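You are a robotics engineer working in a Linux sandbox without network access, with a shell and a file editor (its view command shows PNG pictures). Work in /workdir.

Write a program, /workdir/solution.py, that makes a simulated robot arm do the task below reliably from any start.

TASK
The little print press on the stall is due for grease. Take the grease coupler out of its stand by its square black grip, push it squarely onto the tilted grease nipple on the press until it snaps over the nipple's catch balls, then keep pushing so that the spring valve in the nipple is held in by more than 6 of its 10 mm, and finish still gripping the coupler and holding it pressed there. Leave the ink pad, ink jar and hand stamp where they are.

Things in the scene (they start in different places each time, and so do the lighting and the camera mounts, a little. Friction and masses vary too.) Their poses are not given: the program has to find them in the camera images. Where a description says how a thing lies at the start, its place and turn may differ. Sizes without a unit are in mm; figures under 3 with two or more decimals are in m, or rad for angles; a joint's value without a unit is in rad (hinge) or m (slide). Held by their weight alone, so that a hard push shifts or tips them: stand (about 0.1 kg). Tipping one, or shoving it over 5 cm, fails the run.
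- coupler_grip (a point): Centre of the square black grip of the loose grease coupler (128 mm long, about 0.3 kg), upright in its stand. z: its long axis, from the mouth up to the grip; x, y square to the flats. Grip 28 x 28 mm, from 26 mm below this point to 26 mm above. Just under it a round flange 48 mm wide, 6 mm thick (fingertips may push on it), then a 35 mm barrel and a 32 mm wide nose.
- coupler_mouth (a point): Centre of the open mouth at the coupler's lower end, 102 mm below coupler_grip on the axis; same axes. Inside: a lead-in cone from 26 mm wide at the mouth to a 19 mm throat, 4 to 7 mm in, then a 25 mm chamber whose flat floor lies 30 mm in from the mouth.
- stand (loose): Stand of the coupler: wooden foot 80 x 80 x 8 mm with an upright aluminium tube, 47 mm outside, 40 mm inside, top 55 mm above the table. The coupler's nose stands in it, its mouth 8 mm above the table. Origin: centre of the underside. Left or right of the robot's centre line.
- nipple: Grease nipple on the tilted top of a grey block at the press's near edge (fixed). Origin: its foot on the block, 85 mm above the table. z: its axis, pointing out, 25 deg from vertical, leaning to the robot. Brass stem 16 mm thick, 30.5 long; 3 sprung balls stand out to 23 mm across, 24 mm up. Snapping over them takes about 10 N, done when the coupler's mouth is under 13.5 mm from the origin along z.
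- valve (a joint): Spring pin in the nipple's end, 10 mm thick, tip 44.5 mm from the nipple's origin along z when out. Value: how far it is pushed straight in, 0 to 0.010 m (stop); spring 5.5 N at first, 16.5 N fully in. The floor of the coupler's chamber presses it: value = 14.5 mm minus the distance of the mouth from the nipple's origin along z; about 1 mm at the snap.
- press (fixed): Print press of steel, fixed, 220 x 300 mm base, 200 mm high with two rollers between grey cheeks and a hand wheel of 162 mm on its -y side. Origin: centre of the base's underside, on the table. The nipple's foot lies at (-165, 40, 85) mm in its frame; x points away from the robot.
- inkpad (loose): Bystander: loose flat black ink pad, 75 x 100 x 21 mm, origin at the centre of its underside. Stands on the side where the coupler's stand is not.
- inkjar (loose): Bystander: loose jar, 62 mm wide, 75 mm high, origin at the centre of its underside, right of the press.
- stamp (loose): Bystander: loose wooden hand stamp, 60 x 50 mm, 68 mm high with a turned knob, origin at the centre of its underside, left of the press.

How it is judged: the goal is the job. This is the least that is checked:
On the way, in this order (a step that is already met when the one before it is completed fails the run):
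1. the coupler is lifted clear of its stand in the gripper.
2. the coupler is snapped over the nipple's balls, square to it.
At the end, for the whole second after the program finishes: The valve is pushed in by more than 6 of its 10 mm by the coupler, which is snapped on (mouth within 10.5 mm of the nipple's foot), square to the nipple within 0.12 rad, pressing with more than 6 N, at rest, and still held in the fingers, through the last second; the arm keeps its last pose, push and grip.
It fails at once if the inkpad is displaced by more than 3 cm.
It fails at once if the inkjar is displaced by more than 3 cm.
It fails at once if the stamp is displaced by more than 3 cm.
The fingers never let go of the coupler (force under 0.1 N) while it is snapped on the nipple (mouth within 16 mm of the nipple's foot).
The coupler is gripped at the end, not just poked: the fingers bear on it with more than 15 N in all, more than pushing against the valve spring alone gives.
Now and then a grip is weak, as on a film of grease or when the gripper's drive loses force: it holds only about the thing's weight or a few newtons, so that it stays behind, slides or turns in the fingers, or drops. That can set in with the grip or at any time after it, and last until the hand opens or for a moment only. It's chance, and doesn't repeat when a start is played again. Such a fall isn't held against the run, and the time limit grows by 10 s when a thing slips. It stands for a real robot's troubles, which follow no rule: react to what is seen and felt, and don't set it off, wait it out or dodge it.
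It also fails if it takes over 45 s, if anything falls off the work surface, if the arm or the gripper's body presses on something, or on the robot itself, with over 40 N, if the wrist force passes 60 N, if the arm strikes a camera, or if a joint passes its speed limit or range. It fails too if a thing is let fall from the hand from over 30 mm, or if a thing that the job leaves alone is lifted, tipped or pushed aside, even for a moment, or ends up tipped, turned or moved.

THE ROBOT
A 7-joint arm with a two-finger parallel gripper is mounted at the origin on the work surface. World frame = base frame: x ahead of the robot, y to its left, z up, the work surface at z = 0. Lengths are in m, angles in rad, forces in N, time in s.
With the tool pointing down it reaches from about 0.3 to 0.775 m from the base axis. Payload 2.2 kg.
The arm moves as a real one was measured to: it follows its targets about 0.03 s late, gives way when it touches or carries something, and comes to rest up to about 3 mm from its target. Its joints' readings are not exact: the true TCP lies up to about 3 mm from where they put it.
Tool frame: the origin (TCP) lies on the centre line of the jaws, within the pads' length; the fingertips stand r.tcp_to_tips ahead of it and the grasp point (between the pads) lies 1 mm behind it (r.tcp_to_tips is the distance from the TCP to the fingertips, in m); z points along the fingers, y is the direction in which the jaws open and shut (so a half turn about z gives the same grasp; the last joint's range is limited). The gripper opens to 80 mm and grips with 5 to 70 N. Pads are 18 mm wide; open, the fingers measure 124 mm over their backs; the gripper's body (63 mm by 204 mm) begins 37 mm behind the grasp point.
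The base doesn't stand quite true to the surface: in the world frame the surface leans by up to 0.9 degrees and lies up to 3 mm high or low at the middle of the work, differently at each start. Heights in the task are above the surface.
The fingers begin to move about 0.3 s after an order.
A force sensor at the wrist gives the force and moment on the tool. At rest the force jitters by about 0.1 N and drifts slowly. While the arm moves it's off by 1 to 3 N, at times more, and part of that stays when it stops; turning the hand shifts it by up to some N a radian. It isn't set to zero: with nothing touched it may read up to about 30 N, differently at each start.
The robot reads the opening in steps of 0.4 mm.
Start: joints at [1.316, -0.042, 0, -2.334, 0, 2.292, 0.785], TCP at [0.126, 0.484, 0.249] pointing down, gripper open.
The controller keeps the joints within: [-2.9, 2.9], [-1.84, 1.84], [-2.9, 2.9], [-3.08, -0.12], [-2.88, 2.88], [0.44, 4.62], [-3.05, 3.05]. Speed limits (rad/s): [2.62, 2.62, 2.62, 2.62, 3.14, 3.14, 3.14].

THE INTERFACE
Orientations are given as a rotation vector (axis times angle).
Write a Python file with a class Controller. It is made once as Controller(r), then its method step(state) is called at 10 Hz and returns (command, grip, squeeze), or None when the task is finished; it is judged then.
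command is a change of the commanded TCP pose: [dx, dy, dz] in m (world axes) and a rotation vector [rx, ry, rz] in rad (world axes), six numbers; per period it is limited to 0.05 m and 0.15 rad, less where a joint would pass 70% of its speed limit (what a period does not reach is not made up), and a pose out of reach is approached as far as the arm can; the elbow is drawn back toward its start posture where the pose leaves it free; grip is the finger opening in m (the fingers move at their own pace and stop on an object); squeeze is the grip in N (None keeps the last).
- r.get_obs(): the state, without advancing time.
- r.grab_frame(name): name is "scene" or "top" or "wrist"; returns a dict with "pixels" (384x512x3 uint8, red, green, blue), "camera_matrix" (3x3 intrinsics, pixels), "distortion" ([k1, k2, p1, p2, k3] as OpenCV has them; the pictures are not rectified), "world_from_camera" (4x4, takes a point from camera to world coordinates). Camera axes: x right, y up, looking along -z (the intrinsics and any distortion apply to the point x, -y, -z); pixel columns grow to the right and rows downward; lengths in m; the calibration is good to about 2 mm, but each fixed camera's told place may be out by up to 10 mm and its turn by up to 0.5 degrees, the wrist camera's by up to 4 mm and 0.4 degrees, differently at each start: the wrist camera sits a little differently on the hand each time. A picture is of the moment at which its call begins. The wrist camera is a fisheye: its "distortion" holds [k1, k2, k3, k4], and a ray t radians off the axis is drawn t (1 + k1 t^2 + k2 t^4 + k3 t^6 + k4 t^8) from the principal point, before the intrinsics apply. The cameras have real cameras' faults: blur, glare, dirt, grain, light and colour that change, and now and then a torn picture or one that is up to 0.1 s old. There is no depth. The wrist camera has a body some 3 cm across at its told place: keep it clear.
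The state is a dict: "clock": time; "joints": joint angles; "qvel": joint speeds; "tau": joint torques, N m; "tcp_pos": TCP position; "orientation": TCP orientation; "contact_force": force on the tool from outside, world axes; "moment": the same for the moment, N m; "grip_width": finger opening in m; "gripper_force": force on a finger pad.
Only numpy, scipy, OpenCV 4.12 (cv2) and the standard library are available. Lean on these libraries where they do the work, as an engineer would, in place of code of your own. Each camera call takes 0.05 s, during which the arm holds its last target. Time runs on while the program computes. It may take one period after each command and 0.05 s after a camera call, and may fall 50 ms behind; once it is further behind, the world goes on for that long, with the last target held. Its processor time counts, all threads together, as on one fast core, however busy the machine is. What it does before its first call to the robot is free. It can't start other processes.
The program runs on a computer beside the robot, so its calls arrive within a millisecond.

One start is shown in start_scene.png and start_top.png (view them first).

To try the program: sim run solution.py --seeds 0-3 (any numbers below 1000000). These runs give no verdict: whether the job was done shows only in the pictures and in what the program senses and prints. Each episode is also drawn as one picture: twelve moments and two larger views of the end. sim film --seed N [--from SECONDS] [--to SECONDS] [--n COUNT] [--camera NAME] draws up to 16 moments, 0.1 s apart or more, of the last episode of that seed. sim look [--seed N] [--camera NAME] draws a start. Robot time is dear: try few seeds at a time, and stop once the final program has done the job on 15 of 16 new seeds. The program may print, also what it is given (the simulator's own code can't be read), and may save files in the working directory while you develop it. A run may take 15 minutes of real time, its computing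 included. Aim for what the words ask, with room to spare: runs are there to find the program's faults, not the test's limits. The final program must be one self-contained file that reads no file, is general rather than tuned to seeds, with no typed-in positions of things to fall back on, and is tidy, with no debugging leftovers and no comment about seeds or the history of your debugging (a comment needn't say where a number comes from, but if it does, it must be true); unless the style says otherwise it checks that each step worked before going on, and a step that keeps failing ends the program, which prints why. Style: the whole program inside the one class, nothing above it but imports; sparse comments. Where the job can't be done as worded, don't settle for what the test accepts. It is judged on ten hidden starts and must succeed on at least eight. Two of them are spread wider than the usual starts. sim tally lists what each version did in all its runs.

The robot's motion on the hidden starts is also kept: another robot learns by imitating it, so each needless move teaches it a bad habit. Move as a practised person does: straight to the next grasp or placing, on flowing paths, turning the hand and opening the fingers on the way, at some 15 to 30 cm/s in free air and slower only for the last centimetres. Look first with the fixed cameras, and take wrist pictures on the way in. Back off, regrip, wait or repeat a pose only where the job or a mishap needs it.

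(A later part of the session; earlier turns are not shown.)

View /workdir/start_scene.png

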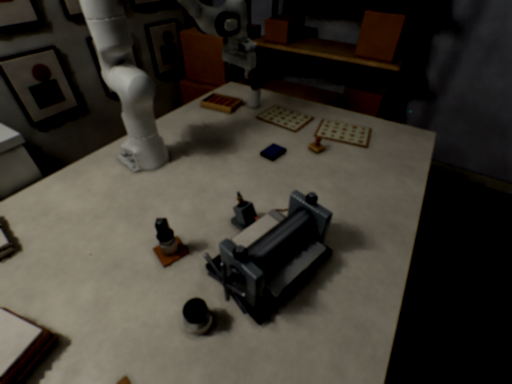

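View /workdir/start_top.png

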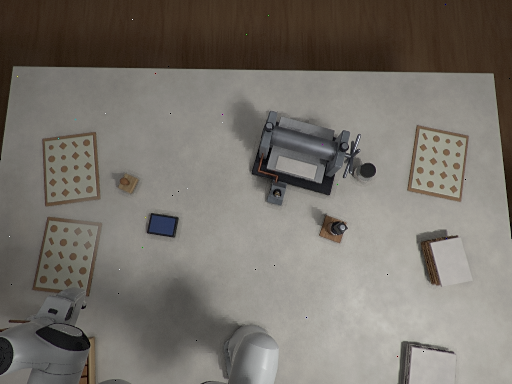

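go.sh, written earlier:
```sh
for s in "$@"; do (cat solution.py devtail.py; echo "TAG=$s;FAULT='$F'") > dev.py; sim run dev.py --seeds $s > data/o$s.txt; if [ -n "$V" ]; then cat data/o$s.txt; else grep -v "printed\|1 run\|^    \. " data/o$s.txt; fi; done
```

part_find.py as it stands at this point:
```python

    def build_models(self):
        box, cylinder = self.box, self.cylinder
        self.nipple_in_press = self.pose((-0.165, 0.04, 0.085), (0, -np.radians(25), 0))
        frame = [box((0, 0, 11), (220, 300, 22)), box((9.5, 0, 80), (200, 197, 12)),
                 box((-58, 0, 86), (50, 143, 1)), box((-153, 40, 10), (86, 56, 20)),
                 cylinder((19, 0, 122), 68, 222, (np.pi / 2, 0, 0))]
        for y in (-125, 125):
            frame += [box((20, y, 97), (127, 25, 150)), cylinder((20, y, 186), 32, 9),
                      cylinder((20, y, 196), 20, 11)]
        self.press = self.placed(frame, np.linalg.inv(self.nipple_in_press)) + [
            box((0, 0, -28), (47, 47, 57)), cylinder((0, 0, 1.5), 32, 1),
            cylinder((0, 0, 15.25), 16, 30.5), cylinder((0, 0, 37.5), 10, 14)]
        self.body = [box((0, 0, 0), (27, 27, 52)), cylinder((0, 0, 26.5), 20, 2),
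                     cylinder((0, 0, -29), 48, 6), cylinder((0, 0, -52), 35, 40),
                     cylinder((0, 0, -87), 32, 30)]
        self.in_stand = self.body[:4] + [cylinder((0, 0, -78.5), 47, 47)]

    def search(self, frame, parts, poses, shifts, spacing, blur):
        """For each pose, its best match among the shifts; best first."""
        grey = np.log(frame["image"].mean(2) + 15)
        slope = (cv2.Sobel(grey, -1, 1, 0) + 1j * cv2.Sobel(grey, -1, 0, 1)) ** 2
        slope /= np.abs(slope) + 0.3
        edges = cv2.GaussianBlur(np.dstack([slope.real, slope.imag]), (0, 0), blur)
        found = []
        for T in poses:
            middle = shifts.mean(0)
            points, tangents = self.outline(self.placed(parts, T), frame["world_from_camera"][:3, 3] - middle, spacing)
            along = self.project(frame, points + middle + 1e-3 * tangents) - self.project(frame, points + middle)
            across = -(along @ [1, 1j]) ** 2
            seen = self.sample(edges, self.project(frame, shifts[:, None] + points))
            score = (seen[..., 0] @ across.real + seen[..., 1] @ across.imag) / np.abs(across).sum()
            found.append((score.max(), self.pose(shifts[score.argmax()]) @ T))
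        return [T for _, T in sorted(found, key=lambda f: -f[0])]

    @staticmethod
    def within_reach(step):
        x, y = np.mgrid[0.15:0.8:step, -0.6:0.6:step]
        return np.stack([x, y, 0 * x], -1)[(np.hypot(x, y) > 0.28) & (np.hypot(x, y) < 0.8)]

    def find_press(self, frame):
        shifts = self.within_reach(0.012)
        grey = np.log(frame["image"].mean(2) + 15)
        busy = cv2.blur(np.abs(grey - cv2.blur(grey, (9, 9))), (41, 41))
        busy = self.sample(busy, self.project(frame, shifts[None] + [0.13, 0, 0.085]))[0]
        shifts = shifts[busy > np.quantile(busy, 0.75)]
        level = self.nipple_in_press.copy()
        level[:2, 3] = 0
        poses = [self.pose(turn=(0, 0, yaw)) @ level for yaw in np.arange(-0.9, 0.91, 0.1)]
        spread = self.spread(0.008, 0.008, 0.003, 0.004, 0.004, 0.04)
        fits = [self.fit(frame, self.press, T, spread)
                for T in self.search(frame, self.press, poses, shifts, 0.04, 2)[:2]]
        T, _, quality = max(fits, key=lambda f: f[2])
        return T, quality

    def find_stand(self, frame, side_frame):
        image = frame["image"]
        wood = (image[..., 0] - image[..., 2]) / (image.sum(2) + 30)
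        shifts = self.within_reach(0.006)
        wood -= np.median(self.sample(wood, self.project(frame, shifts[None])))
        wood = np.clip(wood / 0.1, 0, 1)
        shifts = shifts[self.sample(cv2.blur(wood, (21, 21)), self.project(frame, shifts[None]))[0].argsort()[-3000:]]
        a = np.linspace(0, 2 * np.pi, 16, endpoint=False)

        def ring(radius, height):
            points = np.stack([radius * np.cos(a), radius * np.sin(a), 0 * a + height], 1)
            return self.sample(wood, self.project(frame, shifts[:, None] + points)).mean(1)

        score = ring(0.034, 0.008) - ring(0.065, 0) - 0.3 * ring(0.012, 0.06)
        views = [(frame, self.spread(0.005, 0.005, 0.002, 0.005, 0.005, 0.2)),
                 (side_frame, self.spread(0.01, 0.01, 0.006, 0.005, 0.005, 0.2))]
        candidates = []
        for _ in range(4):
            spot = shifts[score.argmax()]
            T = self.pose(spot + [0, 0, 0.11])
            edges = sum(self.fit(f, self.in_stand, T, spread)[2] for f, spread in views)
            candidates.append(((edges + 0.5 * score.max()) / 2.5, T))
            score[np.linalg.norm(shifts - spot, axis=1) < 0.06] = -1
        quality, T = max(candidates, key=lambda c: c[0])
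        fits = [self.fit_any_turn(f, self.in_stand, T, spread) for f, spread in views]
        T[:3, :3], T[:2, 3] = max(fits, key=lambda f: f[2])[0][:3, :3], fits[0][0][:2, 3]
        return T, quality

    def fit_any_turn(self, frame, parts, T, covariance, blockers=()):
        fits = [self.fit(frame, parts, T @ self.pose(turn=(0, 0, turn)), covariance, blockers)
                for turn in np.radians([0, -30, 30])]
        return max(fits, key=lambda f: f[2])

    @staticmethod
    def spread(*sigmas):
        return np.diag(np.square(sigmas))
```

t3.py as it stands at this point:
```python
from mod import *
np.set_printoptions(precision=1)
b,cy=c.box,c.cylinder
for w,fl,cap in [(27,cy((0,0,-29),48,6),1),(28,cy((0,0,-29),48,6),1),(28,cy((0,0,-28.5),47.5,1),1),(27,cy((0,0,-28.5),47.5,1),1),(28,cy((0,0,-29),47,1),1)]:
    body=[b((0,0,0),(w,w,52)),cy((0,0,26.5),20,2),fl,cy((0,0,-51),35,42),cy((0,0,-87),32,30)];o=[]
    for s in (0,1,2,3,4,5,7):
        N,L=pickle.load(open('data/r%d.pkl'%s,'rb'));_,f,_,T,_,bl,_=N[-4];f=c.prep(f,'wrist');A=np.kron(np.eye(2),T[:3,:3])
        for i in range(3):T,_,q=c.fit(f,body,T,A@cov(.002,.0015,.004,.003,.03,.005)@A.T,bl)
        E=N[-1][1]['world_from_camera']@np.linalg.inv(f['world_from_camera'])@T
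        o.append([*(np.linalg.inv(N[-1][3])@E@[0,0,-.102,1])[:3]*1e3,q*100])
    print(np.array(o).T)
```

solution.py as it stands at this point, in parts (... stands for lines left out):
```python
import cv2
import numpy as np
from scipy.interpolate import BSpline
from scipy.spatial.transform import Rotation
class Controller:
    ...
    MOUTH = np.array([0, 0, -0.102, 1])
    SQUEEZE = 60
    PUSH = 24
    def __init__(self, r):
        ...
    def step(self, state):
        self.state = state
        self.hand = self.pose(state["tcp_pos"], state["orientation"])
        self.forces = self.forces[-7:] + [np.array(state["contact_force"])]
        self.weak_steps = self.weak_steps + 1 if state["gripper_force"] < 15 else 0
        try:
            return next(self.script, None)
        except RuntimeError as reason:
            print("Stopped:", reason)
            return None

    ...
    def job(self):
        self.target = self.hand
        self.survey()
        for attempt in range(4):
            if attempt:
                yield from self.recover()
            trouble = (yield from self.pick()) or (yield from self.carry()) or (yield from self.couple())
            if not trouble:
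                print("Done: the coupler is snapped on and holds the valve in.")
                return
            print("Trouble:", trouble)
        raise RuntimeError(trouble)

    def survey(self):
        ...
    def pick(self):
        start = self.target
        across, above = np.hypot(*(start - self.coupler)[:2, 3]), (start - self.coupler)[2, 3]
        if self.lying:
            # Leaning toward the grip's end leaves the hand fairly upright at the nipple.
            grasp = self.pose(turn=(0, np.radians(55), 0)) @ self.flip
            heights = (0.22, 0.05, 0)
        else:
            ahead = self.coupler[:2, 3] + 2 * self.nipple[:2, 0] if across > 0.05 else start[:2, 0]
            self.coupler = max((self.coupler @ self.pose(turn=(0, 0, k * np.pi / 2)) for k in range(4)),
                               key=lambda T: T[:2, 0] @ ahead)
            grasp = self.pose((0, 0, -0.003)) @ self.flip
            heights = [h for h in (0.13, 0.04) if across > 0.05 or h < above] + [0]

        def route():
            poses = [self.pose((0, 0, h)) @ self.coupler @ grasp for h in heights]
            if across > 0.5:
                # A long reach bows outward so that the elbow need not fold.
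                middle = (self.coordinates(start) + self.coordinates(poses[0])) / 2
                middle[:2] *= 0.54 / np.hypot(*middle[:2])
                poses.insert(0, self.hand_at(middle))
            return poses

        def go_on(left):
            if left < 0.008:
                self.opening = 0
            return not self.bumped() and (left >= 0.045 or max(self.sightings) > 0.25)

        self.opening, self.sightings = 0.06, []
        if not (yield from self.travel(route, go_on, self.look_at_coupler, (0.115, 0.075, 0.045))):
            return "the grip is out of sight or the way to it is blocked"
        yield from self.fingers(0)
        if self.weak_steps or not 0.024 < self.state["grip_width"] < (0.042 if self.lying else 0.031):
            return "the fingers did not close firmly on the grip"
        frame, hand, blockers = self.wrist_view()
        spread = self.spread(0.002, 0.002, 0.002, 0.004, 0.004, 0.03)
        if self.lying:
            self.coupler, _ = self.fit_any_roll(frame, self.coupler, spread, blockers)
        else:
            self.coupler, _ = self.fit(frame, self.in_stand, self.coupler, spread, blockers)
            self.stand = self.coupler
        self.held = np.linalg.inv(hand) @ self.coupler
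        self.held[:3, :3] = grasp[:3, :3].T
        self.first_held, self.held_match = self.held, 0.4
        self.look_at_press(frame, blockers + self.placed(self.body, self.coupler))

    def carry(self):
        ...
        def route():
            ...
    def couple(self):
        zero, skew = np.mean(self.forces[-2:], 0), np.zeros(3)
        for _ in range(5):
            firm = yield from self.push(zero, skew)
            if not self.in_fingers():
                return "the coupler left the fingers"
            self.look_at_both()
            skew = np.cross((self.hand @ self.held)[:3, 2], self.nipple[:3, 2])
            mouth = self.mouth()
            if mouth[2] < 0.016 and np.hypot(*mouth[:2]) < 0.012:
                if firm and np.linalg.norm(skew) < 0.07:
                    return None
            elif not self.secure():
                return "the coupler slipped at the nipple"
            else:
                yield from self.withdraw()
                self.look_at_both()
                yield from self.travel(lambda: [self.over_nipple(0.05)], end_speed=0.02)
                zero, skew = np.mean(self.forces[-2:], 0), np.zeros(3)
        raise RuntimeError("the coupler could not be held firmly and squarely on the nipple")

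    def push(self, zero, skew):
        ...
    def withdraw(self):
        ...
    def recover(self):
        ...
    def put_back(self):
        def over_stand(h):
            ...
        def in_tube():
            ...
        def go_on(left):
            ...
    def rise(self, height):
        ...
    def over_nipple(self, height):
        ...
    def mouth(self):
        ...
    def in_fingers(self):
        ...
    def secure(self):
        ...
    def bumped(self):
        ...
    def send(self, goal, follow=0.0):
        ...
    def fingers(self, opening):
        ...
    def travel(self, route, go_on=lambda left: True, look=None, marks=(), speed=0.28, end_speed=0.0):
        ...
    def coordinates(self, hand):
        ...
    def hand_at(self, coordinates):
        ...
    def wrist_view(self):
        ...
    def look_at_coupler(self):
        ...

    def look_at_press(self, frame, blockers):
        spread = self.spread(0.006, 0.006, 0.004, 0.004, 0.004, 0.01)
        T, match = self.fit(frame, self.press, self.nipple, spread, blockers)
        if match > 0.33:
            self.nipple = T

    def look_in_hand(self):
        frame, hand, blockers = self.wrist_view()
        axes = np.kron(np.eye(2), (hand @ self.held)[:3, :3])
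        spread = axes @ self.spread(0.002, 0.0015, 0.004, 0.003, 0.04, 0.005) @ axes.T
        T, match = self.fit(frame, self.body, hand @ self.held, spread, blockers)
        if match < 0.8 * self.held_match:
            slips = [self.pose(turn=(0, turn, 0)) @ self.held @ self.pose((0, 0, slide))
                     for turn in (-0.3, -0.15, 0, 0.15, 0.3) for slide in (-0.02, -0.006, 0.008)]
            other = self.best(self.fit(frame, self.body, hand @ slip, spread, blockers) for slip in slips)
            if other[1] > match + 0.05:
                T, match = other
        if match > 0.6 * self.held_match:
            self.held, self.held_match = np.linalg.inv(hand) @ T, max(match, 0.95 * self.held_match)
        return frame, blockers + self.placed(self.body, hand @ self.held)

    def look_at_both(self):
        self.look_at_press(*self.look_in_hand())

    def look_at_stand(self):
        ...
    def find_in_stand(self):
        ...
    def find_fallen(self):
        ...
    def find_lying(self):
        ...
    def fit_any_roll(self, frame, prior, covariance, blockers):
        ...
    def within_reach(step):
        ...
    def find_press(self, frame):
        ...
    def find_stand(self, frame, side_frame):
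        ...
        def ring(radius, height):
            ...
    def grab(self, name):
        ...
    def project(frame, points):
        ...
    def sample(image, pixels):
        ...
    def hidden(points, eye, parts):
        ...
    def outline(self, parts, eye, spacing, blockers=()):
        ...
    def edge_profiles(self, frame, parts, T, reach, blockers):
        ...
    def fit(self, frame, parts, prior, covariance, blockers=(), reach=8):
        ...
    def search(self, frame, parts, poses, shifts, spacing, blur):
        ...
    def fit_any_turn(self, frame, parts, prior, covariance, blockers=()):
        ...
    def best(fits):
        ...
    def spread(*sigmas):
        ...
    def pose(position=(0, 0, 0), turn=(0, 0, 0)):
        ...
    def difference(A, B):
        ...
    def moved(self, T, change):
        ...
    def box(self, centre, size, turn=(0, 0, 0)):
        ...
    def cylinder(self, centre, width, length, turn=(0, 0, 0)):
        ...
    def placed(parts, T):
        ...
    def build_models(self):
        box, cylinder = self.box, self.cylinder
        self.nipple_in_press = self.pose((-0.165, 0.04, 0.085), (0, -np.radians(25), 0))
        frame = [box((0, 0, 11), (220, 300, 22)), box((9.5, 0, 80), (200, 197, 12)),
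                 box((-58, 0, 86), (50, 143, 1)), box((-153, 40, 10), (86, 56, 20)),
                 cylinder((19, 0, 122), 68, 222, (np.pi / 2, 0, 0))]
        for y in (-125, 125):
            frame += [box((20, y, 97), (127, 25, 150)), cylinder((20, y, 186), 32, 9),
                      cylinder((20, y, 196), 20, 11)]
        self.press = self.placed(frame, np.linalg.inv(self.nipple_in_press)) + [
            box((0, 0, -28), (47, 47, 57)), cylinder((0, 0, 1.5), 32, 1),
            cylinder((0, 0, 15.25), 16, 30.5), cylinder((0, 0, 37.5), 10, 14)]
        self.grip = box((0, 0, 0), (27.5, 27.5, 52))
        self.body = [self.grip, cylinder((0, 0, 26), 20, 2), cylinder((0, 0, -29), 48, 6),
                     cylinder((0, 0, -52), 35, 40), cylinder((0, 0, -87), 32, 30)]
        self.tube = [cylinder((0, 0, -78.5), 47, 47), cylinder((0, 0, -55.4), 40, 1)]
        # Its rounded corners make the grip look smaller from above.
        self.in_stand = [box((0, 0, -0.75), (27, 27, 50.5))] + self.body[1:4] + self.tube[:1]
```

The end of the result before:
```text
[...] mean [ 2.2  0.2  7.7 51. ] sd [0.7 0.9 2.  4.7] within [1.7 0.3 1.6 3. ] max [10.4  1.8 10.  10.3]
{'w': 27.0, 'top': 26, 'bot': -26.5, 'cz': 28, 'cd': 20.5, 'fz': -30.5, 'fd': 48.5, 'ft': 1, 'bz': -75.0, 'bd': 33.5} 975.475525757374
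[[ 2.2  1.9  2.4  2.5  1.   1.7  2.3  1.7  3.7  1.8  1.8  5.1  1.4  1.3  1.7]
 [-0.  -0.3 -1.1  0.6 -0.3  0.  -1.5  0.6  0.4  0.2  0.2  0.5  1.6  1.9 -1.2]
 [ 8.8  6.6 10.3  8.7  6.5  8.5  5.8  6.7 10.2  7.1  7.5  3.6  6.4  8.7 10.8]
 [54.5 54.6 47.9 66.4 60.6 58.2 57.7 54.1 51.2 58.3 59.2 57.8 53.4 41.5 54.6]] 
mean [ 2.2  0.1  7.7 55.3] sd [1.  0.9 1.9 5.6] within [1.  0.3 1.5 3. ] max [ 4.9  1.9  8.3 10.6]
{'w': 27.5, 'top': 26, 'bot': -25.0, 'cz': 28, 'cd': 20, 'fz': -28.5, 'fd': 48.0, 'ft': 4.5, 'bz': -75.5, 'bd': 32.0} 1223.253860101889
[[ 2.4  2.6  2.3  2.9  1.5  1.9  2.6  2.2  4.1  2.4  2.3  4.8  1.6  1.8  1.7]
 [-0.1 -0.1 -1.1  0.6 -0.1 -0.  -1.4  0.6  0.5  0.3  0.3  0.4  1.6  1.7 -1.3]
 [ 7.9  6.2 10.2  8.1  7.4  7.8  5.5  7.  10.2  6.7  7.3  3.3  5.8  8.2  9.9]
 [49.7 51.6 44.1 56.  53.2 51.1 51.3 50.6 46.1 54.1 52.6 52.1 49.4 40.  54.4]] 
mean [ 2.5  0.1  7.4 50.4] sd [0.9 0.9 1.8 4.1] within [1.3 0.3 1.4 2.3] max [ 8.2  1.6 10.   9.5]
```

```bash
cd /workdir; python3 - <<'E'
s=open('solution.py').read()
def rep(a,b):
    global s
    assert s.count(a)==1,a
    s=s.replace(a,b)
rep("(27.5, 27.5, 52)","(27, 27, 52)")
rep("""cylinder((0, 0, 26), 20, 2), cylinder((0, 0, -29), 48, 6),
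                     cylinder((0, 0, -52), 35, 40), cylinder((0, 0, -87), 32, 30)]""","""cylinder((0, 0, 27.5), 20.5, 1), cylinder((0, 0, -31), 48.5, 1),
                     cylinder((0, 0, -53.5), 34, 43), cylinder((0, 0, -88.5), 32, 27)]""")
rep("[box((0, 0, -0.75), (27, 27, 50.5))] + self.body[1:4] + self.tube[:1]","""[box((0, 0, -0.75), (27, 27, 50.5)), cylinder((0, 0, 26.5), 20, 2),
                         cylinder((0, 0, -29), 48, 6), cylinder((0, 0, -52), 35, 40), self.tube[0]]""")
a=s.index("        spread = axes @ self.spread(0.002, 0.0015");b=s.index("        if match > 0.6 * self.held_match")
s=s[:a]+"""        steady = axes @ self.spread(0.001, 0.001, 0.0015, 0.002, 0.005, 0.003) @ axes.T
        loose = axes @ self.spread(0.003, 0.0007, 0.004, 0.002, 0.04, 0.003) @ axes.T
        T, match = self.fit(frame, self.body, hand @ self.held, steady, blockers)
        slips = [self.held]
        if match < 0.8 * self.held_match:
            slips += [self.pose(turn=(0, turn, 0)) @ self.held @ self.pose((0, 0, slide))
                      for turn in (-0.24, -0.12, 0, 0.12, 0.24) for slide in (-0.02, -0.008, 0.005)]
        slipped = self.best(self.fit(frame, self.body, hand @ slip, loose, blockers) for slip in slips)
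        if slipped[1] > match + 0.06:
            T, match = self.fit(frame, self.body, slipped[0], loose / 2, blockers)
"""+s[b:]
rep("self.first_held, self.held_match = self.held, 0.4","self.first_held, self.held_match = self.held, 0.48")
open('solution.py','w').write(s)
E
cat > t6.py <<'E'
import pickle,numpy as np,cv2,time
from solution import Controller
np.set_printoptions(precision=1,suppress=True,linewidth=190)
c=Controller(None)
def prep(f,w=True):f=dict(f);f['fisheye']=w;f['image']=cv2.GaussianBlur(f['pixels'].astype('f'),(0,0),.7);return f
S=pickle.load(open('data/s00.pkl','rb'));U=np.linalg.inv(S['wrist'][0]['world_from_camera'])@c.pose(S['st']['tcp_pos'],S['st']['orientation'])
for s in (0,1,2,4,5,6,7,8,9,10,11,13,14,15,17):
    N,L=pickle.load(open('data/r%d.pkl'%s,'rb'));H=[n for n in N if n[0] in('held','look_in_hand')][-6:]
    def look(n):
        c.wrist_view=lambda:(prep(n[1]),n[1]['world_from_camera']@U,n[5]);c.look_in_hand();return (c.held@c.MOUTH)[:3]*1e3
    c.held=np.linalg.inv(H[0][1]['world_from_camera']@U)@H[0][3];c.held[:3,:3]=c.flip[:3,:3];c.held_match=.48
    m=np.array([look(n) for n in H[:5]]);h=c.held;q=c.held_match;e=look(H[5])-m[-1];o=[]
    for t,z in [(.04,0),(-.08,0),(0,.008),(0,.018),(0,-.007),(.2,.005),(-.2,.01)]:
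        c.held=c.pose(turn=(0,t,0))@h@c.pose((0,0,z));c.held_match=q;t0=time.time();o.append(np.linalg.norm(look(H[3])-m[3]))
    print(s,np.ptp(m,axis=0),e,np.array(o),round(time.time()-t0,2))
E
OMP_NUM_THREADS=1 python3 t6.py
```

```text
0 [0.7 0.7 0.6] [-0.8  0.4  0.7] [0.1 0.1 4.  0.1 0.1 0.1 0.1] 0.16
1 [0.3 0.7 0.3] [-0.2  0.1  0. ] [3.1 0.9 7.4 0.9 0.8 0.8 0.9] 0.16
2 [0.5 0.2 0.2] [-0.5  0.1  0.8] [3.1 1.1 1.3 1.3 1.  1.1 0.6] 0.17
4 [0.3 0.3 0.7] [-0.3  0.1  0.2] [3.1 0.3 0.3 0.5 0.4 0.5 0.5] 0.18
5 [0.4 0.3 0.2] [-0.4  0.2  0.1] [0.2 0.2 0.2 0.2 1.1 0.2 0.2] 0.17
6 [0.2 0.4 0.5] [-0.4  0.1  0.2] [0.3 0.4 0.2 0.4 3.  0.4 0.2] 0.18
7 [0.3 0.1 0.4] [-0.9  0.3  0.8] [3.  0.4 0.5 0.4 1.  0.4 0.5] 0.19
8 [0.7 0.6 0.9] [-0.2  0.3  0.4] [3.3 0.7 0.6 1.1 0.6 0.8 0.2] 0.19
9 [1.2 0.5 3.3] [-0.8  0.4  1. ] [0.  0.1 0.1 0.  0.1 0.1 0.1] 0.19
10 [0.2 0.4 0.8] [-0.6  0.1 -0.1] [2.6 0.3 0.3 0.2 1.2 0.3 0.3] 0.19
11 [0.8 0.4 0.7] [-0.3  0.1  0.3] [0.1 0.2 3.2 0.2 0.2 0.2 0.3] 0.18
13 [0.9 0.4 1.9] [-2.9  0.7 -4.2] [3.  0.3 0.4 0.5 0.5 0.4 0.4] 0.19
14 [1.5 0.6 1.3] [0.  0.2 0.1] [ 6.1  1.9  8.2 16.7  1.6  1.7  2. ] 0.19
15 [0.5 0.6 0.9] [-0.2  0.  -0.1] [3.2 7.4 5.3 7.2 7.8 8.3 8.7] 0.2
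17 [1.1 0.3 2.7] [0.1 0.1 0.2] [0.8 1.7 7.  0.5 2.3 1.7 1.9] 0.19
```

```bash
cd /workdir; python3 - <<'E'
s=open('solution.py').read()
def rep(a,b):
    global s
    assert s.count(a)==1,a
    s=s.replace(a,b)
rep("self.pose((0, 0, -0.003)) @ self.flip","self.pose((0, 0, -0.002)) @ self.flip")
rep("""                print("Done: the coupler is snapped on and holds the valve in.")\n""","")
rep("""                    return None
            elif""","""                    print(f"Coupled: mouth {1000 * mouth[2]:.1f} mm from the foot, skew {np.linalg.norm(skew):.3f} rad,"
                          f" push {(self.forces[-1] - zero) @ self.nipple[:3, 2]:.0f} N,"
                          f" grip {self.state['gripper_force']:.0f} N")
                    return None
            elif""")
rep("""            if mouth[2] < 0.016 and""","""            # Past the balls, a push well above the spring's 16.5 N can only rest on the valve's stop.
            if mouth[2] < 0.016 and""")
open('solution.py','w').write(s)
E
cat solution.py; awk 'length>120' solution.py; F=drop:carry1:8 bash go.sh 18 19
```

```text
import cv2
import numpy as np
from scipy.interpolate import BSpline
from scipy.spatial.transform import Rotation


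class Controller:
    """Takes the grease coupler from its stand, snaps it on the nipple and holds the valve in."""

    MOUTH = np.array([0, 0, -0.102, 1])
    SQUEEZE = 60
    PUSH = 24

    def __init__(self, r):
        cv2.setNumThreads(1)
        self.r = r
        self.build_models()
        self.flip = self.pose(turn=(np.pi, 0, 0))
        self.scatter = np.r_[np.zeros((1, 6)), np.random.default_rng(0).normal(size=(1200, 6))]
        self.opening = 0.08
        self.last_change = np.zeros(6)
        self.forces = []
        self.weak_steps = 0
        self.held = None
        self.lying = False
        self.least_yaw = -np.pi
        self.script = self.job()

    def step(self, state):
        self.state = state
        self.hand = self.pose(state["tcp_pos"], state["orientation"])
        self.forces = self.forces[-7:] + [np.array(state["contact_force"])]
        self.weak_steps = self.weak_steps + 1 if state["gripper_force"] < 15 else 0
        try:
            return next(self.script, None)
        except RuntimeError as reason:
            print("Stopped:", reason)
            return None

    # The job. Each stage yields commands and returns what went wrong, if anything.

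    def job(self):
        self.target = self.hand
        self.survey()
        for attempt in range(4):
            if attempt:
                yield from self.recover()
            trouble = (yield from self.pick()) or (yield from self.carry()) or (yield from self.couple())
            if not trouble:
                return
            print("Trouble:", trouble)
        raise RuntimeError(trouble)

    def survey(self):
        self.unmount = np.linalg.inv(self.grab("wrist")["world_from_camera"]) @ self.hand
        for _ in range(5):
            top, scene = self.grab("top"), self.grab("scene")
            self.nipple, press_match = self.find_press(top)
            self.coupler, stand_match = self.find_stand(top, scene)
            self.stand = self.coupler
            if min(press_match, stand_match) > 0.38:
                return
        raise RuntimeError("the press or the coupler cannot be seen")

    def pick(self):
        start = self.target
        across, above = np.hypot(*(start - self.coupler)[:2, 3]), (start - self.coupler)[2, 3]
        if self.lying:
            # Leaning toward the grip's end leaves the hand fairly upright at the nipple.
            grasp = self.pose(turn=(0, np.radians(55), 0)) @ self.flip
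            heights = (0.22, 0.05, 0)
        else:
            ahead = self.coupler[:2, 3] + 2 * self.nipple[:2, 0] if across > 0.05 else start[:2, 0]
            self.coupler = max((self.coupler @ self.pose(turn=(0, 0, k * np.pi / 2)) for k in range(4)),
                               key=lambda T: T[:2, 0] @ ahead)
            grasp = self.pose((0, 0, -0.002)) @ self.flip
            heights = [h for h in (0.13, 0.04) if across > 0.05 or h < above] + [0]

        def route():
            poses = [self.pose((0, 0, h)) @ self.coupler @ grasp for h in heights]
            if across > 0.5:
                # A long reach bows outward so that the elbow need not fold.
                middle = (self.coordinates(start) + self.coordinates(poses[0])) / 2
                middle[:2] *= 0.54 / np.hypot(*middle[:2])
                poses.insert(0, self.hand_at(middle))
            return poses

        def go_on(left):
            if left < 0.008:
                self.opening = 0
            return not self.bumped() and (left >= 0.045 or max(self.sightings) > 0.25)

        self.opening, self.sightings = 0.06, []
        if not (yield from self.travel(route, go_on, self.look_at_coupler, (0.115, 0.075, 0.045))):
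            return "the grip is out of sight or the way to it is blocked"
        yield from self.fingers(0)
        if self.weak_steps or not 0.024 < self.state["grip_width"] < (0.042 if self.lying else 0.031):
            return "the fingers did not close firmly on the grip"
        frame, hand, blockers = self.wrist_view()
        spread = self.spread(0.002, 0.002, 0.002, 0.004, 0.004, 0.03)
        if self.lying:
            self.coupler, _ = self.fit_any_roll(frame, self.coupler, spread, blockers)
        else:
            self.coupler, _ = self.fit(frame, self.in_stand, self.coupler, spread, blockers)
            self.stand = self.coupler
        self.held = np.linalg.inv(hand) @ self.coupler
        self.held[:3, :3] = grasp[:3, :3].T
        self.first_held, self.held_match = self.held, 0.48
        self.look_at_press(frame, blockers + self.placed(self.body, self.coupler))

    def carry(self):
        start = self.target

        def route():
            lift = [self.pose((0, 0, h)) @ start for h in (0.03, 0.25 - start[2, 3])]
            return lift + [self.over_nipple(h) for h in (0.1, 0.065, 0.05)]

        if not (yield from self.travel(route, lambda left: self.secure(), self.look_at_both,
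                                       (0.28, 0.15, 0.06, 0.03, 0.012), end_speed=0.04)):
            return "the coupler slipped on the way"

    def couple(self):
        zero, skew = np.mean(self.forces[-2:], 0), np.zeros(3)
        for _ in range(5):
            firm = yield from self.push(zero, skew)
            if not self.in_fingers():
                return "the coupler left the fingers"
            self.look_at_both()
            skew = np.cross((self.hand @ self.held)[:3, 2], self.nipple[:3, 2])
            mouth = self.mouth()
            # Past the balls, a push well above the spring's 16.5 N can only rest on the valve's stop.
            if mouth[2] < 0.016 and np.hypot(*mouth[:2]) < 0.012:
                if firm and np.linalg.norm(skew) < 0.07:
                    print(f"Coupled: mouth {1000 * mouth[2]:.1f} mm from the foot, skew {np.linalg.norm(skew):.3f} rad,"
                          f" push {(self.forces[-1] - zero) @ self.nipple[:3, 2]:.0f} N,"
                          f" grip {self.state['gripper_force']:.0f} N")
                    return None
            elif not self.secure():
                return "the coupler slipped at the nipple"
            else:
                yield from self.withdraw()
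                self.look_at_both()
                yield from self.travel(lambda: [self.over_nipple(0.05)], end_speed=0.02)
                zero, skew = np.mean(self.forces[-2:], 0), np.zeros(3)
        raise RuntimeError("the coupler could not be held firmly and squarely on the nipple")

    def push(self, zero, skew):
        """Pushes along the nipple, giving way sideways, until the coupler stands firm."""
        axes, depths = self.nipple[:3, :3], []
        for _ in range(50):
            if not self.in_fingers() or self.weak_steps > 2 and self.mouth()[2] > 0.023:
                return False
            force = (self.forces[-1] - zero) @ axes
            depths = depths[-3:] + [self.hand[:3, 3] @ axes[:, 2]]
            still = len(depths) == 4 and np.ptp(depths) < 0.0003 and not skew.any()
            if still and abs(force[2] - self.PUSH) < 4 and not self.weak_steps:
                return True
            aside = np.clip((force[:2] - np.clip(force[:2], -2, 2)) * 1e-4, -0.001, 0.001)
            # Once snapped on it cannot be regripped, so a weak grip must not snap it.
            wanted = 0 if self.weak_steps and self.mouth()[2] > 0.023 else self.PUSH
            down = np.interp(wanted - force[2], (-22, 0, 4, 7, 22), (-0.001, 0, 0.0002, 0.0006, 0.004))
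            turn = np.clip(skew, -0.012, 0.012)
            skew = skew - turn
            lever = self.hand[:3, 3] - (self.hand @ self.held @ self.MOUTH)[:3]
            yield self.send(self.moved(self.target, np.r_[axes @ [*aside, -down] + np.cross(turn, lever), turn]))
        return False

    def withdraw(self):
        back = self.pose(self.nipple[:3, 2] * (0.065 - self.mouth()[2])) @ self.target
        yield from self.travel(lambda: [back])

    def recover(self):
        if self.held is not None and self.in_fingers():
            yield from self.put_back()
        returned = self.held is not None and self.in_fingers()
        if self.bumped():
            yield self.send(self.pose((0, 0, 0.008)) @ self.target)
        self.held = None
        yield from self.fingers(0.06)
        if returned and self.find_in_stand():
            return
        yield from self.rise(0.17)
        if self.find_in_stand():
            return
        yield from self.rise(0.23)
        yield from self.find_fallen()

    def put_back(self):
        def over_stand(h):
            return self.pose((0, 0, h)) @ self.stand @ np.linalg.inv(self.held)

        def in_tube():
            mouth = np.linalg.inv(self.stand) @ self.hand @ self.held @ self.MOUTH - self.MOUTH
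            return mouth[2] < 0.036 and np.hypot(*mouth[:2]) < 0.012

        def go_on(left):
            return self.in_fingers() and not self.bumped()

        if np.linalg.norm(self.mouth()) < 0.06:
            yield from self.withdraw()
        self.look_at_stand()
        for _ in range(3):
            if not in_tube():
                yield from self.travel(lambda: [over_stand(0.1), over_stand(0.06)], lambda left: self.in_fingers(),
                                       self.look_at_stand, (0.12, 0.05, 0.025, 0.012), 0.2, 0.02)
            yield from self.travel(lambda: [over_stand(0.003)], go_on, speed=0.05)
            self.look_at_stand()
            if in_tube() or not self.in_fingers():
                return
        raise RuntimeError("the coupler does not go back into its stand")

    def rise(self, height):
        if self.target[2, 3] < height - 0.01:
            goal = self.pose((0, 0, height - self.target[2, 3])) @ self.target
            yield from self.travel(lambda: [goal])

    def over_nipple(self, height):
        return self.nipple @ self.pose((0, 0, height - self.MOUTH[2])) @ np.linalg.inv(self.held)

    def mouth(self):
        return (np.linalg.inv(self.nipple) @ self.hand @ self.held @ self.MOUTH)[:3]

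    def in_fingers(self):
        return self.state["grip_width"] > 0.024

    def secure(self):
        slip = self.difference(self.held, self.first_held)
        return (self.in_fingers() and self.weak_steps < 3
                and np.linalg.norm(slip[:3]) < 0.013 and np.linalg.norm(slip[3:]) < 0.15)

    def bumped(self):
        return np.linalg.norm(self.forces[-1] - np.median(self.forces, 0)) > 11

    # Motion

    def send(self, goal, follow=0.0):
        """Commands a pose; follow is the share of the arm's tracking error that is made up."""
        change = self.difference(goal, self.target)
        error = self.difference(self.target, self.hand) - 0.3 * self.last_change
        self.target, self.last_change = goal, change
        return change + follow * error, self.opening, self.SQUEEZE

    def fingers(self, opening):
        self.opening = opening
        for _ in range(12):
            yield self.send(self.target)
            width, force = self.state["grip_width"], self.state["gripper_force"]
            if (width > opening - 0.005) if opening else (force > 40 and width < 0.029):
                return

    def travel(self, route, go_on=lambda left: True, look=None, marks=(), speed=0.28, end_speed=0.0):
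        """Follows a spline shaped by route(), looking when the way left falls below each mark."""
        start = self.coordinates(self.target)
        scale = np.array([1, 1, 1, 0.25, 0.25, 0.25])
        grid = np.linspace(0, 1, 200)
        points, done, v = None, 0.0, 0.0
        while done < 1:
            wanted = np.array([start] + [self.coordinates(T) for T in route()])
            if points is None:
                points = wanted
            points = points + np.clip(0.6 * (wanted - points), -0.02 / scale, 0.02 / scale)
            degree = min(2, len(points) - 1)
            path = BSpline(np.pad(np.linspace(0, 1, len(points) - degree + 1), degree, "edge"), points, degree)
            steps = np.linalg.norm((np.diff(path(grid), axis=0) * scale).reshape(-1, 2, 3), axis=2).max(1)
            length = np.r_[0, np.cumsum(steps)]
            at = np.interp(done, grid, length)
            left = length[-1] - at
            if marks and left < marks[0]:
                marks = [m for m in marks if m <= left]
                look()
            if not go_on(left):
                return False
            v = min(speed, v + 0.06, np.hypot(end_speed, np.sqrt(0.36 * left)), 0.03 + end_speed + 1.6 * left)
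            done = np.interp(at + 0.1 * v, length, grid)
            yield self.send(self.hand_at(path(done)), 0.25)
        return True

    def coordinates(self, hand):
        """Position, yaw, pitch and roll, with the yaw inside the last joint's range."""
        yaw, pitch, roll = Rotation.from_matrix((hand @ self.flip)[:3, :3]).as_euler("ZYX")
        return np.r_[hand[:3, 3], (yaw - self.least_yaw) % (2 * np.pi) + self.least_yaw, pitch, roll]

    def hand_at(self, coordinates):
        return self.pose(coordinates[:3], Rotation.from_euler("ZYX", coordinates[3:]).as_rotvec()) @ self.flip

    # Looking with the wrist camera

    def wrist_view(self):
        frame = self.grab("wrist")
        hand = frame["world_from_camera"] @ self.unmount
        y = 500 * self.state["grip_width"] + 9
        parts = [self.box((0, 0, -80), (42, 206, 72))]
        for side in (-1, 1):
            parts += [self.box((0, side * y, -18), (21, 19, 56)), self.box((0, side * (y + 8), -30), (24, 20, 36))]
        return frame, hand, self.placed(parts, hand)

    def look_at_coupler(self):
        frame, _, blockers = self.wrist_view()
        if self.lying:
            spread = self.spread(0.005, 0.005, 0.0015, 0.002, 0.002, 0.05)
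            T, match = self.fit_any_roll(frame, self.coupler, spread, blockers)
        else:
            spread = self.spread(0.007, 0.007, 0.003, 0.002, 0.002, 0.2)
            T, match = self.fit_any_turn(frame, self.in_stand, self.coupler, spread, blockers)
        # The first picture, taken at speed, and any other blurred one give the place but not the turn.
        if match < max(self.sightings, default=1) - 0.06:
            T = self.pose(T[:3, 3] - self.coupler[:3, 3]) @ self.coupler
        if match > 0.22:
            self.coupler = T
        self.sightings.append(match)

    def look_at_press(self, frame, blockers):
        spread = self.spread(0.006, 0.006, 0.004, 0.004, 0.004, 0.01)
        T, match = self.fit(frame, self.press, self.nipple, spread, blockers)
        if match > 0.33:
            self.nipple = T

    def look_in_hand(self):
        frame, hand, blockers = self.wrist_view()
        axes = np.kron(np.eye(2), (hand @ self.held)[:3, :3])
        steady = axes @ self.spread(0.001, 0.001, 0.0015, 0.002, 0.005, 0.003) @ axes.T
        loose = axes @ self.spread(0.003, 0.0007, 0.004, 0.002, 0.04, 0.003) @ axes.T
        T, match = self.fit(frame, self.body, hand @ self.held, steady, blockers)
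        slips = [self.held]
< truncated lines 325-388 >
...gsort()[:500]], 0.007, 1.2)[:3]:
                T, match = self.fit(wrist, self.body, T, spread, blockers)
                fits.append((T, match + 0.5 * self.fit(top, self.body, T, spread)[1]))
        return self.fit_any_roll(wrist, self.best(fits)[0], spread / 4, blockers)

    def fit_any_roll(self, frame, prior, covariance, blockers):
        grips = [self.placed([self.grip], self.pose(turn=(0, 0, a))) for a in np.radians([0, 22, 45, 68])]
        T, match, grip = self.best((*self.fit(frame, g + self.body[1:], prior, covariance, blockers), g) for g in grips)
        self.body[:1] = grip
        return T, match

    @staticmethod
    def within_reach(step):
        x, y = np.mgrid[0.15:0.8:step, -0.6:0.6:step]
        return np.stack([x, y, 0 * x], -1)[(np.hypot(x, y) > 0.28) & (np.hypot(x, y) < 0.8)]

    def find_press(self, frame):
        shifts = self.within_reach(0.012)
        grey = np.log(frame["image"].mean(2) + 15)
        busy = cv2.blur(np.abs(grey - cv2.blur(grey, (9, 9))), (41, 41))
        busy = self.sample(busy, self.project(frame, shifts[None] + [0.13, 0, 0.085]))[0]
        shifts = shifts[busy > np.quantile(busy, 0.75)]
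        level = self.nipple_in_press.copy()
        level[:2, 3] = 0
        poses = [self.pose(turn=(0, 0, yaw)) @ level for yaw in np.arange(-0.9, 0.91, 0.1)]
        spread = self.spread(0.008, 0.008, 0.003, 0.004, 0.004, 0.04)
        return self.best(self.fit(frame, self.press, T, spread)
                         for T in self.search(frame, self.press, poses, shifts, 0.04, 2)[:2])

    def find_stand(self, frame, side_frame):
        image = frame["image"]
        wood = (image[..., 0] - image[..., 2]) / (image.sum(2) + 30)
        shifts = self.within_reach(0.006)
        wood -= np.median(self.sample(wood, self.project(frame, shifts[None])))
        wood = np.clip(wood / 0.1, 0, 1)
        shifts = shifts[self.sample(cv2.blur(wood, (21, 21)), self.project(frame, shifts[None]))[0].argsort()[-3000:]]
        a = np.linspace(0, 2 * np.pi, 16, endpoint=False)

        def ring(radius, height):
            points = np.stack([radius * np.cos(a), radius * np.sin(a), 0 * a + height], 1)
            return self.sample(wood, self.project(frame, shifts[:, None] + points)).mean(1)

        score = ring(0.034, 0.008) - ring(0.065, 0) - 0.3 * ring(0.012, 0.06)
        views = [(frame, self.spread(0.005, 0.005, 0.002, 0.005, 0.005, 0.2)),
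                 (side_frame, self.spread(0.01, 0.01, 0.006, 0.005, 0.005, 0.2))]
        candidates = []
        for _ in range(4):
            spot = shifts[score.argmax()]
            T = self.pose(spot + [0, 0, 0.11])
            edges = sum(self.fit(f, self.in_stand, T, spread)[1] for f, spread in views)
            candidates.append((T, (edges + 0.5 * score.max()) / 2.5))
            score[np.linalg.norm(shifts - spot, axis=1) < 0.06] = -1
        T, match = self.best(candidates)
        T = self.pose(self.fit_any_turn(frame, self.in_stand, T, views[0][1])[0][:3, 3])
        T, _ = self.fit_any_turn(frame, self.in_stand, T, self.spread(0.002, 0.002, 0.001, 0.002, 0.002, 0.3))
        return T, match

    # Vision: the visible edges of a model are fitted to the edges in a picture.

    def grab(self, name):
        frame = dict(self.r.grab_frame(name))
        frame["fisheye"] = name == "wrist"
        frame["image"] = cv2.GaussianBlur(frame["pixels"].astype(np.float32), (0, 0), 0.7)
        return frame

    @staticmethod
    def project(frame, points):
        T, K, k = frame["world_from_camera"], frame["camera_matrix"], frame["distortion"]
        x, y, z = np.moveaxis((points - T[:3, 3]) @ (T[:3, :3] * [1, -1, -1]), -1, 0)
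        r = np.sqrt(x * x + y * y) + 1e-9
        if frame["fisheye"]:
            t, terms = np.arctan2(r, z), [k[3], k[2], k[1], k[0], 1]
        else:
            t, terms = r / np.maximum(z, 1e-3), [k[4], k[1], k[0], 1]
        scale = t * np.polyval(terms, t * t) / r
        return np.stack([K[0, 0] * x * scale + K[0, 2], K[1, 1] * y * scale + K[1, 2]], -1)

    @staticmethod
    def sample(image, pixels):
        return cv2.remap(image, pixels.astype(np.float32), None, cv2.INTER_LINEAR,
                         borderMode=cv2.BORDER_REPLICATE)

    @staticmethod
    def hidden(points, eye, parts):
        rays = eye - points
        rays /= np.linalg.norm(rays, axis=1, keepdims=True)
        out = np.zeros(len(points), bool)
        for is_round, T, half in parts:
            p, d, h = (points - T[:3, 3]) @ T[:3, :3], rays @ T[:3, :3] + 1e-9, half - 2e-4
            middle, span = -p / d, h / np.abs(d)
            if is_round:
                a = (d[:, :2] ** 2).sum(1, keepdims=True)
                m = -(p[:, :2] * d[:, :2]).sum(1, keepdims=True) / a
                c = ((p[:, :2] ** 2).sum(1, keepdims=True) - h[0] ** 2) / a
                middle[:, :2], span[:, :2] = m, np.sqrt(np.maximum(m * m - c, 0))
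            out |= np.maximum((middle - span).max(1), 0) < (middle + span).min(1)
        return out

    def outline(self, parts, eye, spacing, blockers=()):
        points, tangents = [], []
        for is_round, T, half in parts:
            lines, p, t = [], [], []
            if is_round:
                e = (eye - T[:3, 3]) @ T[:3, :3]
                spread = np.arccos(half[0] / max(np.hypot(e[0], e[1]), half[0]))
                for a in np.arctan2(e[1], e[0]) + np.array([-spread, spread]):
                    lines.append((half * [np.cos(a), np.sin(a), 0], 2))
                a = np.linspace(0, 2 * np.pi, int(2 * np.pi * half[0] / spacing) + 1, endpoint=False)
                for end in (-1, 1) if half[2] > 0.0015 else (1,):
                    p.append(half * np.stack([np.cos(a), np.sin(a), 0 * a + end], 1))
                    t.append(np.stack([-np.sin(a), np.cos(a), 0 * a], 1))
            else:
                for a, b in ((1, 1), (1, -1), (-1, 1), (-1, -1)):
                    lines += [(half * [0, a, b], 0), (half * [a, 0, b], 1), (half * [a, b, 0], 2)]
            for centre, axis in lines:
                n = int(2 * half[axis] / spacing)
                t.append(np.eye(3)[[axis] * n])
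                p.append(centre + t[-1] * spacing * (np.arange(n)[:, None] - (n - 1) / 2))
            points.append(np.vstack(p) @ T[:3, :3].T + T[:3, 3])
            tangents.append(np.vstack(t) @ T[:3, :3].T)
        points, tangents = np.vstack(points), np.vstack(tangents)
        seen = ~self.hidden(points, eye, [*parts, *blockers])
        return points[seen], tangents[seen]

    def edge_profiles(self, frame, parts, T, reach, blockers):
        """Edge strength across each outline point, and how a pose change shifts that point."""
        eye = frame["world_from_camera"][:3, 3]
        spacing = 2 * np.linalg.norm(eye - T[:3, 3]) / frame["camera_matrix"][0, 0]
        points, tangents = self.outline(self.placed(parts, T), eye, spacing, blockers)
        pixels = self.project(frame, points)
        size = np.array(frame["image"].shape[1::-1])
        inside = (np.abs(pixels - size / 2) < size / 2 - 4).all(1)
        if inside.sum() < 12:
            return None
        points, tangents, pixels = points[inside], tangents[inside], pixels[inside]
        slope = (self.project(frame, points[:, None] + 1e-5 * np.eye(3)) - pixels[:, None]) / 1e-5
        normal = np.einsum("ni,nij->nj", tangents, slope)[:, ::-1] * [1, -1]
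        length = np.linalg.norm(normal, axis=1) + 1e-9
        normal /= length[:, None]
        shift = np.einsum("nij,nj->ni", slope, normal)
        jacobian = np.c_[shift, np.cross(points - T[:3, 3], shift)]
        offsets = np.arange(-reach - 0.5, reach + 0.6, 0.5)
        colour = self.sample(frame["image"], pixels[:, None] + offsets[:, None] * normal[:, None])
        contrast = np.linalg.norm(colour[:, 2:] - colour[:, :-2], axis=2)
        contrast /= colour.mean((1, 2))[:, None] + 15
        return contrast, jacobian, np.minimum(length * spacing / 2, 1)

    def fit(self, frame, parts, prior, covariance, blockers=(), reach=8):
        """Returns the pose and how well its outline matches, from 0 to 1."""
        T, stiffness = prior, np.linalg.inv(covariance)
        for sigmas in ((), (1.5, 1.2, 1.0), (0.8, 0.7, 0.7)):
            span = 4 if sigmas else reach
            profiles = self.edge_profiles(frame, parts, T, span, blockers)
            if profiles is None:
                return prior, 0.0
            contrast, J, share = profiles
            strength = contrast ** 2 / (contrast ** 2 + 0.12 ** 2)
            if not sigmas:
                strength -= cv2.blur(strength, (15, 1))
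                strength = np.pad(cv2.GaussianBlur(strength, (7, 1), 1.5), ((0, 0), (1, 1)))
                trials = self.scatter @ np.linalg.cholesky(covariance).T
                rows = np.arange(0, len(J), len(J) // 250 + 1)
                bins = np.clip(2 * (trials @ J[rows].T + span) + 1.5, 0, 4 * span + 2).astype(int)
                T = self.moved(T, trials[np.argmax(strength[rows, bins] @ share[rows])])
                continue
            left, mid, right = contrast[:, :-2], contrast[:, 1:-1], contrast[:, 2:]
            peaks = strength[:, 1:-1] * ((mid > left) & (mid >= right))
            where = np.arange(-span + 0.5, span, 0.5) + np.clip(
                0.25 * (right - left) / np.maximum(2 * mid - left - right, 1e-6), -0.25, 0.25)
            away, change = self.difference(T, prior), np.zeros(6)
            for sigma in sigmas:
                match = peaks * np.exp(-0.5 * ((where - (J @ change)[:, None]) / sigma) ** 2)
                weight = match * (share / (match.sum(1) + 0.3))[:, None]
                information = J.T @ (J * weight.sum(1)[:, None]) + stiffness
                change = np.linalg.solve(information, J.T @ (weight * where).sum(1) - stiffness @ away)
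            T = self.moved(T, change)
        return T, np.average(match.max(1), weights=share)

    def search(self, frame, parts, poses, shifts, spacing, blur):
        """For each pose, its best match among the shifts; best first."""
        grey = np.log(frame["image"].mean(2) + 15)
        slope = (cv2.Sobel(grey, -1, 1, 0) + 1j * cv2.Sobel(grey, -1, 0, 1)) ** 2
        slope /= np.abs(slope) + 0.3
        edges = cv2.GaussianBlur(np.dstack([slope.real, slope.imag]), (0, 0), blur)
        found = []
        for T in poses:
            middle = shifts.mean(0)
            points, tangents = self.outline(self.placed(parts, T), frame["world_from_camera"][:3, 3] - middle, spacing)
            along = self.project(frame, points + middle + 1e-3 * tangents) - self.project(frame, points + middle)
            across = -(along @ [1, 1j]) ** 2
            seen = self.sample(edges, self.project(frame, shifts[:, None] + points))
            score = (seen[..., 0] @ across.real + seen[..., 1] @ across.imag) / np.abs(across).sum()
            found.append((score.max(), self.pose(shifts[score.argmax()]) @ T))
        return [T for _, T in sorted(found, key=lambda f: -f[0])]

    def fit_any_turn(self, frame, parts, prior, covariance, blockers=()):
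        T, match = self.best(self.fit(frame, parts, prior @ self.pose(turn=(0, 0, turn)), covariance, blockers, 14)
                             for turn in np.radians([0, -30, 30]))
        quarters = np.round(self.difference(prior, T)[5] / (np.pi / 2))
        return T @ self.pose(turn=(0, 0, quarters * np.pi / 2)), match

    @staticmethod
    def best(fits):
        return max(fits, key=lambda fit: fit[1])

    @staticmethod
    def spread(*sigmas):
        return np.diag(np.square(sigmas))

    # Geometry. Poses are 4x4; a part is (is_round, pose, half sizes), built from millimetres.

    @staticmethod
    def pose(position=(0, 0, 0), turn=(0, 0, 0)):
        T = np.eye(4)
        T[:3, :3] = cv2.Rodrigues(np.array(turn, float))[0]
        T[:3, 3] = position
        return T

    @staticmethod
    def difference(A, B):
        turn = Rotation.from_matrix(A[:3, :3] @ B[:3, :3].T).as_rotvec()
        return np.r_[A[:3, 3] - B[:3, 3], turn]

    def moved(self, T, change):
        out = self.pose(T[:3, 3] + change[:3], change[3:])
        out[:3, :3] = out[:3, :3] @ T[:3, :3]
        return out

    def box(self, centre, size, turn=(0, 0, 0)):
        return False, self.pose(np.array(centre) / 1000, turn), np.array(size) / 2000

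    def cylinder(self, centre, width, length, turn=(0, 0, 0)):
        return (True,) + self.box(centre, (width, width, length), turn)[1:]

    @staticmethod
    def placed(parts, T):
        return [(is_round, T @ P, half) for is_round, P, half in parts]

    def build_models(self):
        box, cylinder = self.box, self.cylinder
        self.nipple_in_press = self.pose((-0.165, 0.04, 0.085), (0, -np.radians(25), 0))
        frame = [box((0, 0, 11), (220, 300, 22)), box((9.5, 0, 80), (200, 197, 12)),
                 box((-58, 0, 86), (50, 143, 1)), box((-153, 40, 10), (86, 56, 20)),
                 cylinder((19, 0, 122), 68, 222, (np.pi / 2, 0, 0))]
        for y in (-125, 125):
            frame += [box((20, y, 97), (127, 25, 150)), cylinder((20, y, 186), 32, 9),
                      cylinder((20, y, 196), 20, 11)]
        self.press = self.placed(frame, np.linalg.inv(self.nipple_in_press)) + [
            box((0, 0, -28), (47, 47, 57)), cylinder((0, 0, 1.5), 32, 1),
            cylinder((0, 0, 15.25), 16, 30.5), cylinder((0, 0, 37.5), 10, 14)]
        self.grip = box((0, 0, 0), (27, 27, 52))
        self.body = [self.grip, cylinder((0, 0, 27.5), 20.5, 1), cylinder((0, 0, -31), 48.5, 1),
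                     cylinder((0, 0, -53.5), 34, 43), cylinder((0, 0, -88.5), 32, 27)]
        self.tube = [cylinder((0, 0, -78.5), 47, 47), cylinder((0, 0, -55.4), 40, 1)]
        # Its rounded corners make the grip look smaller from above.
        self.in_stand = [box((0, 0, -0.75), (27, 27, 50.5)), cylinder((0, 0, 26.5), 20, 2),
                         cylinder((0, 0, -29), 48, 6), cylinder((0, 0, -52), 35, 40), self.tube[0]]
        shifts = shifts[((x < 0.05) | (np.abs(y + 0.04) > 0.16)) & (np.hypot(*(shifts - self.hand[:3, 3]).T[:2]) < 0.35)]
seed 18: ran (19.37 s, 1.27 s of it while the program computed)
  peaks (forces smoothed over 0.04 s; joint_speed as a share of its limit): {'wrist_N': 18.76, 'joint_speed': 0.76}
    Trouble: the coupler slipped on the way
    Trouble: the grip is out of sight or the way to it is blocked
    PUSH 30:-1 26:-0 23:6 23:9 21:8 15:-3 11:8 11:9 10:10 8:12 7:14 6:14 5:15 5:16 5:18 5:19 5:19
    Coupled: mouth 8.3 mm from the foot, skew 0.011 rad, push 20 N, grip 60 N
    END mouth [-1.2  0.6  8.3] force [-0.1 -1.8 20.3] skew 0.011 grip 60
seed 18 drawn, picture: /workdir/pics/film_31_18.png
seed 19: ran (11.73 s, 2.98 s of it while the program computed)
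  peaks (forces smoothed over 0.04 s; joint_speed as a share of its limit): {'wrist_N': 6.02, 'joint_speed': 0.34}
    Trouble: the coupler slipped on the way
    Stopped: the fallen coupler cannot be found lying still
seed 19 drawn, picture: /workdir/pics/film_32_19.png
```

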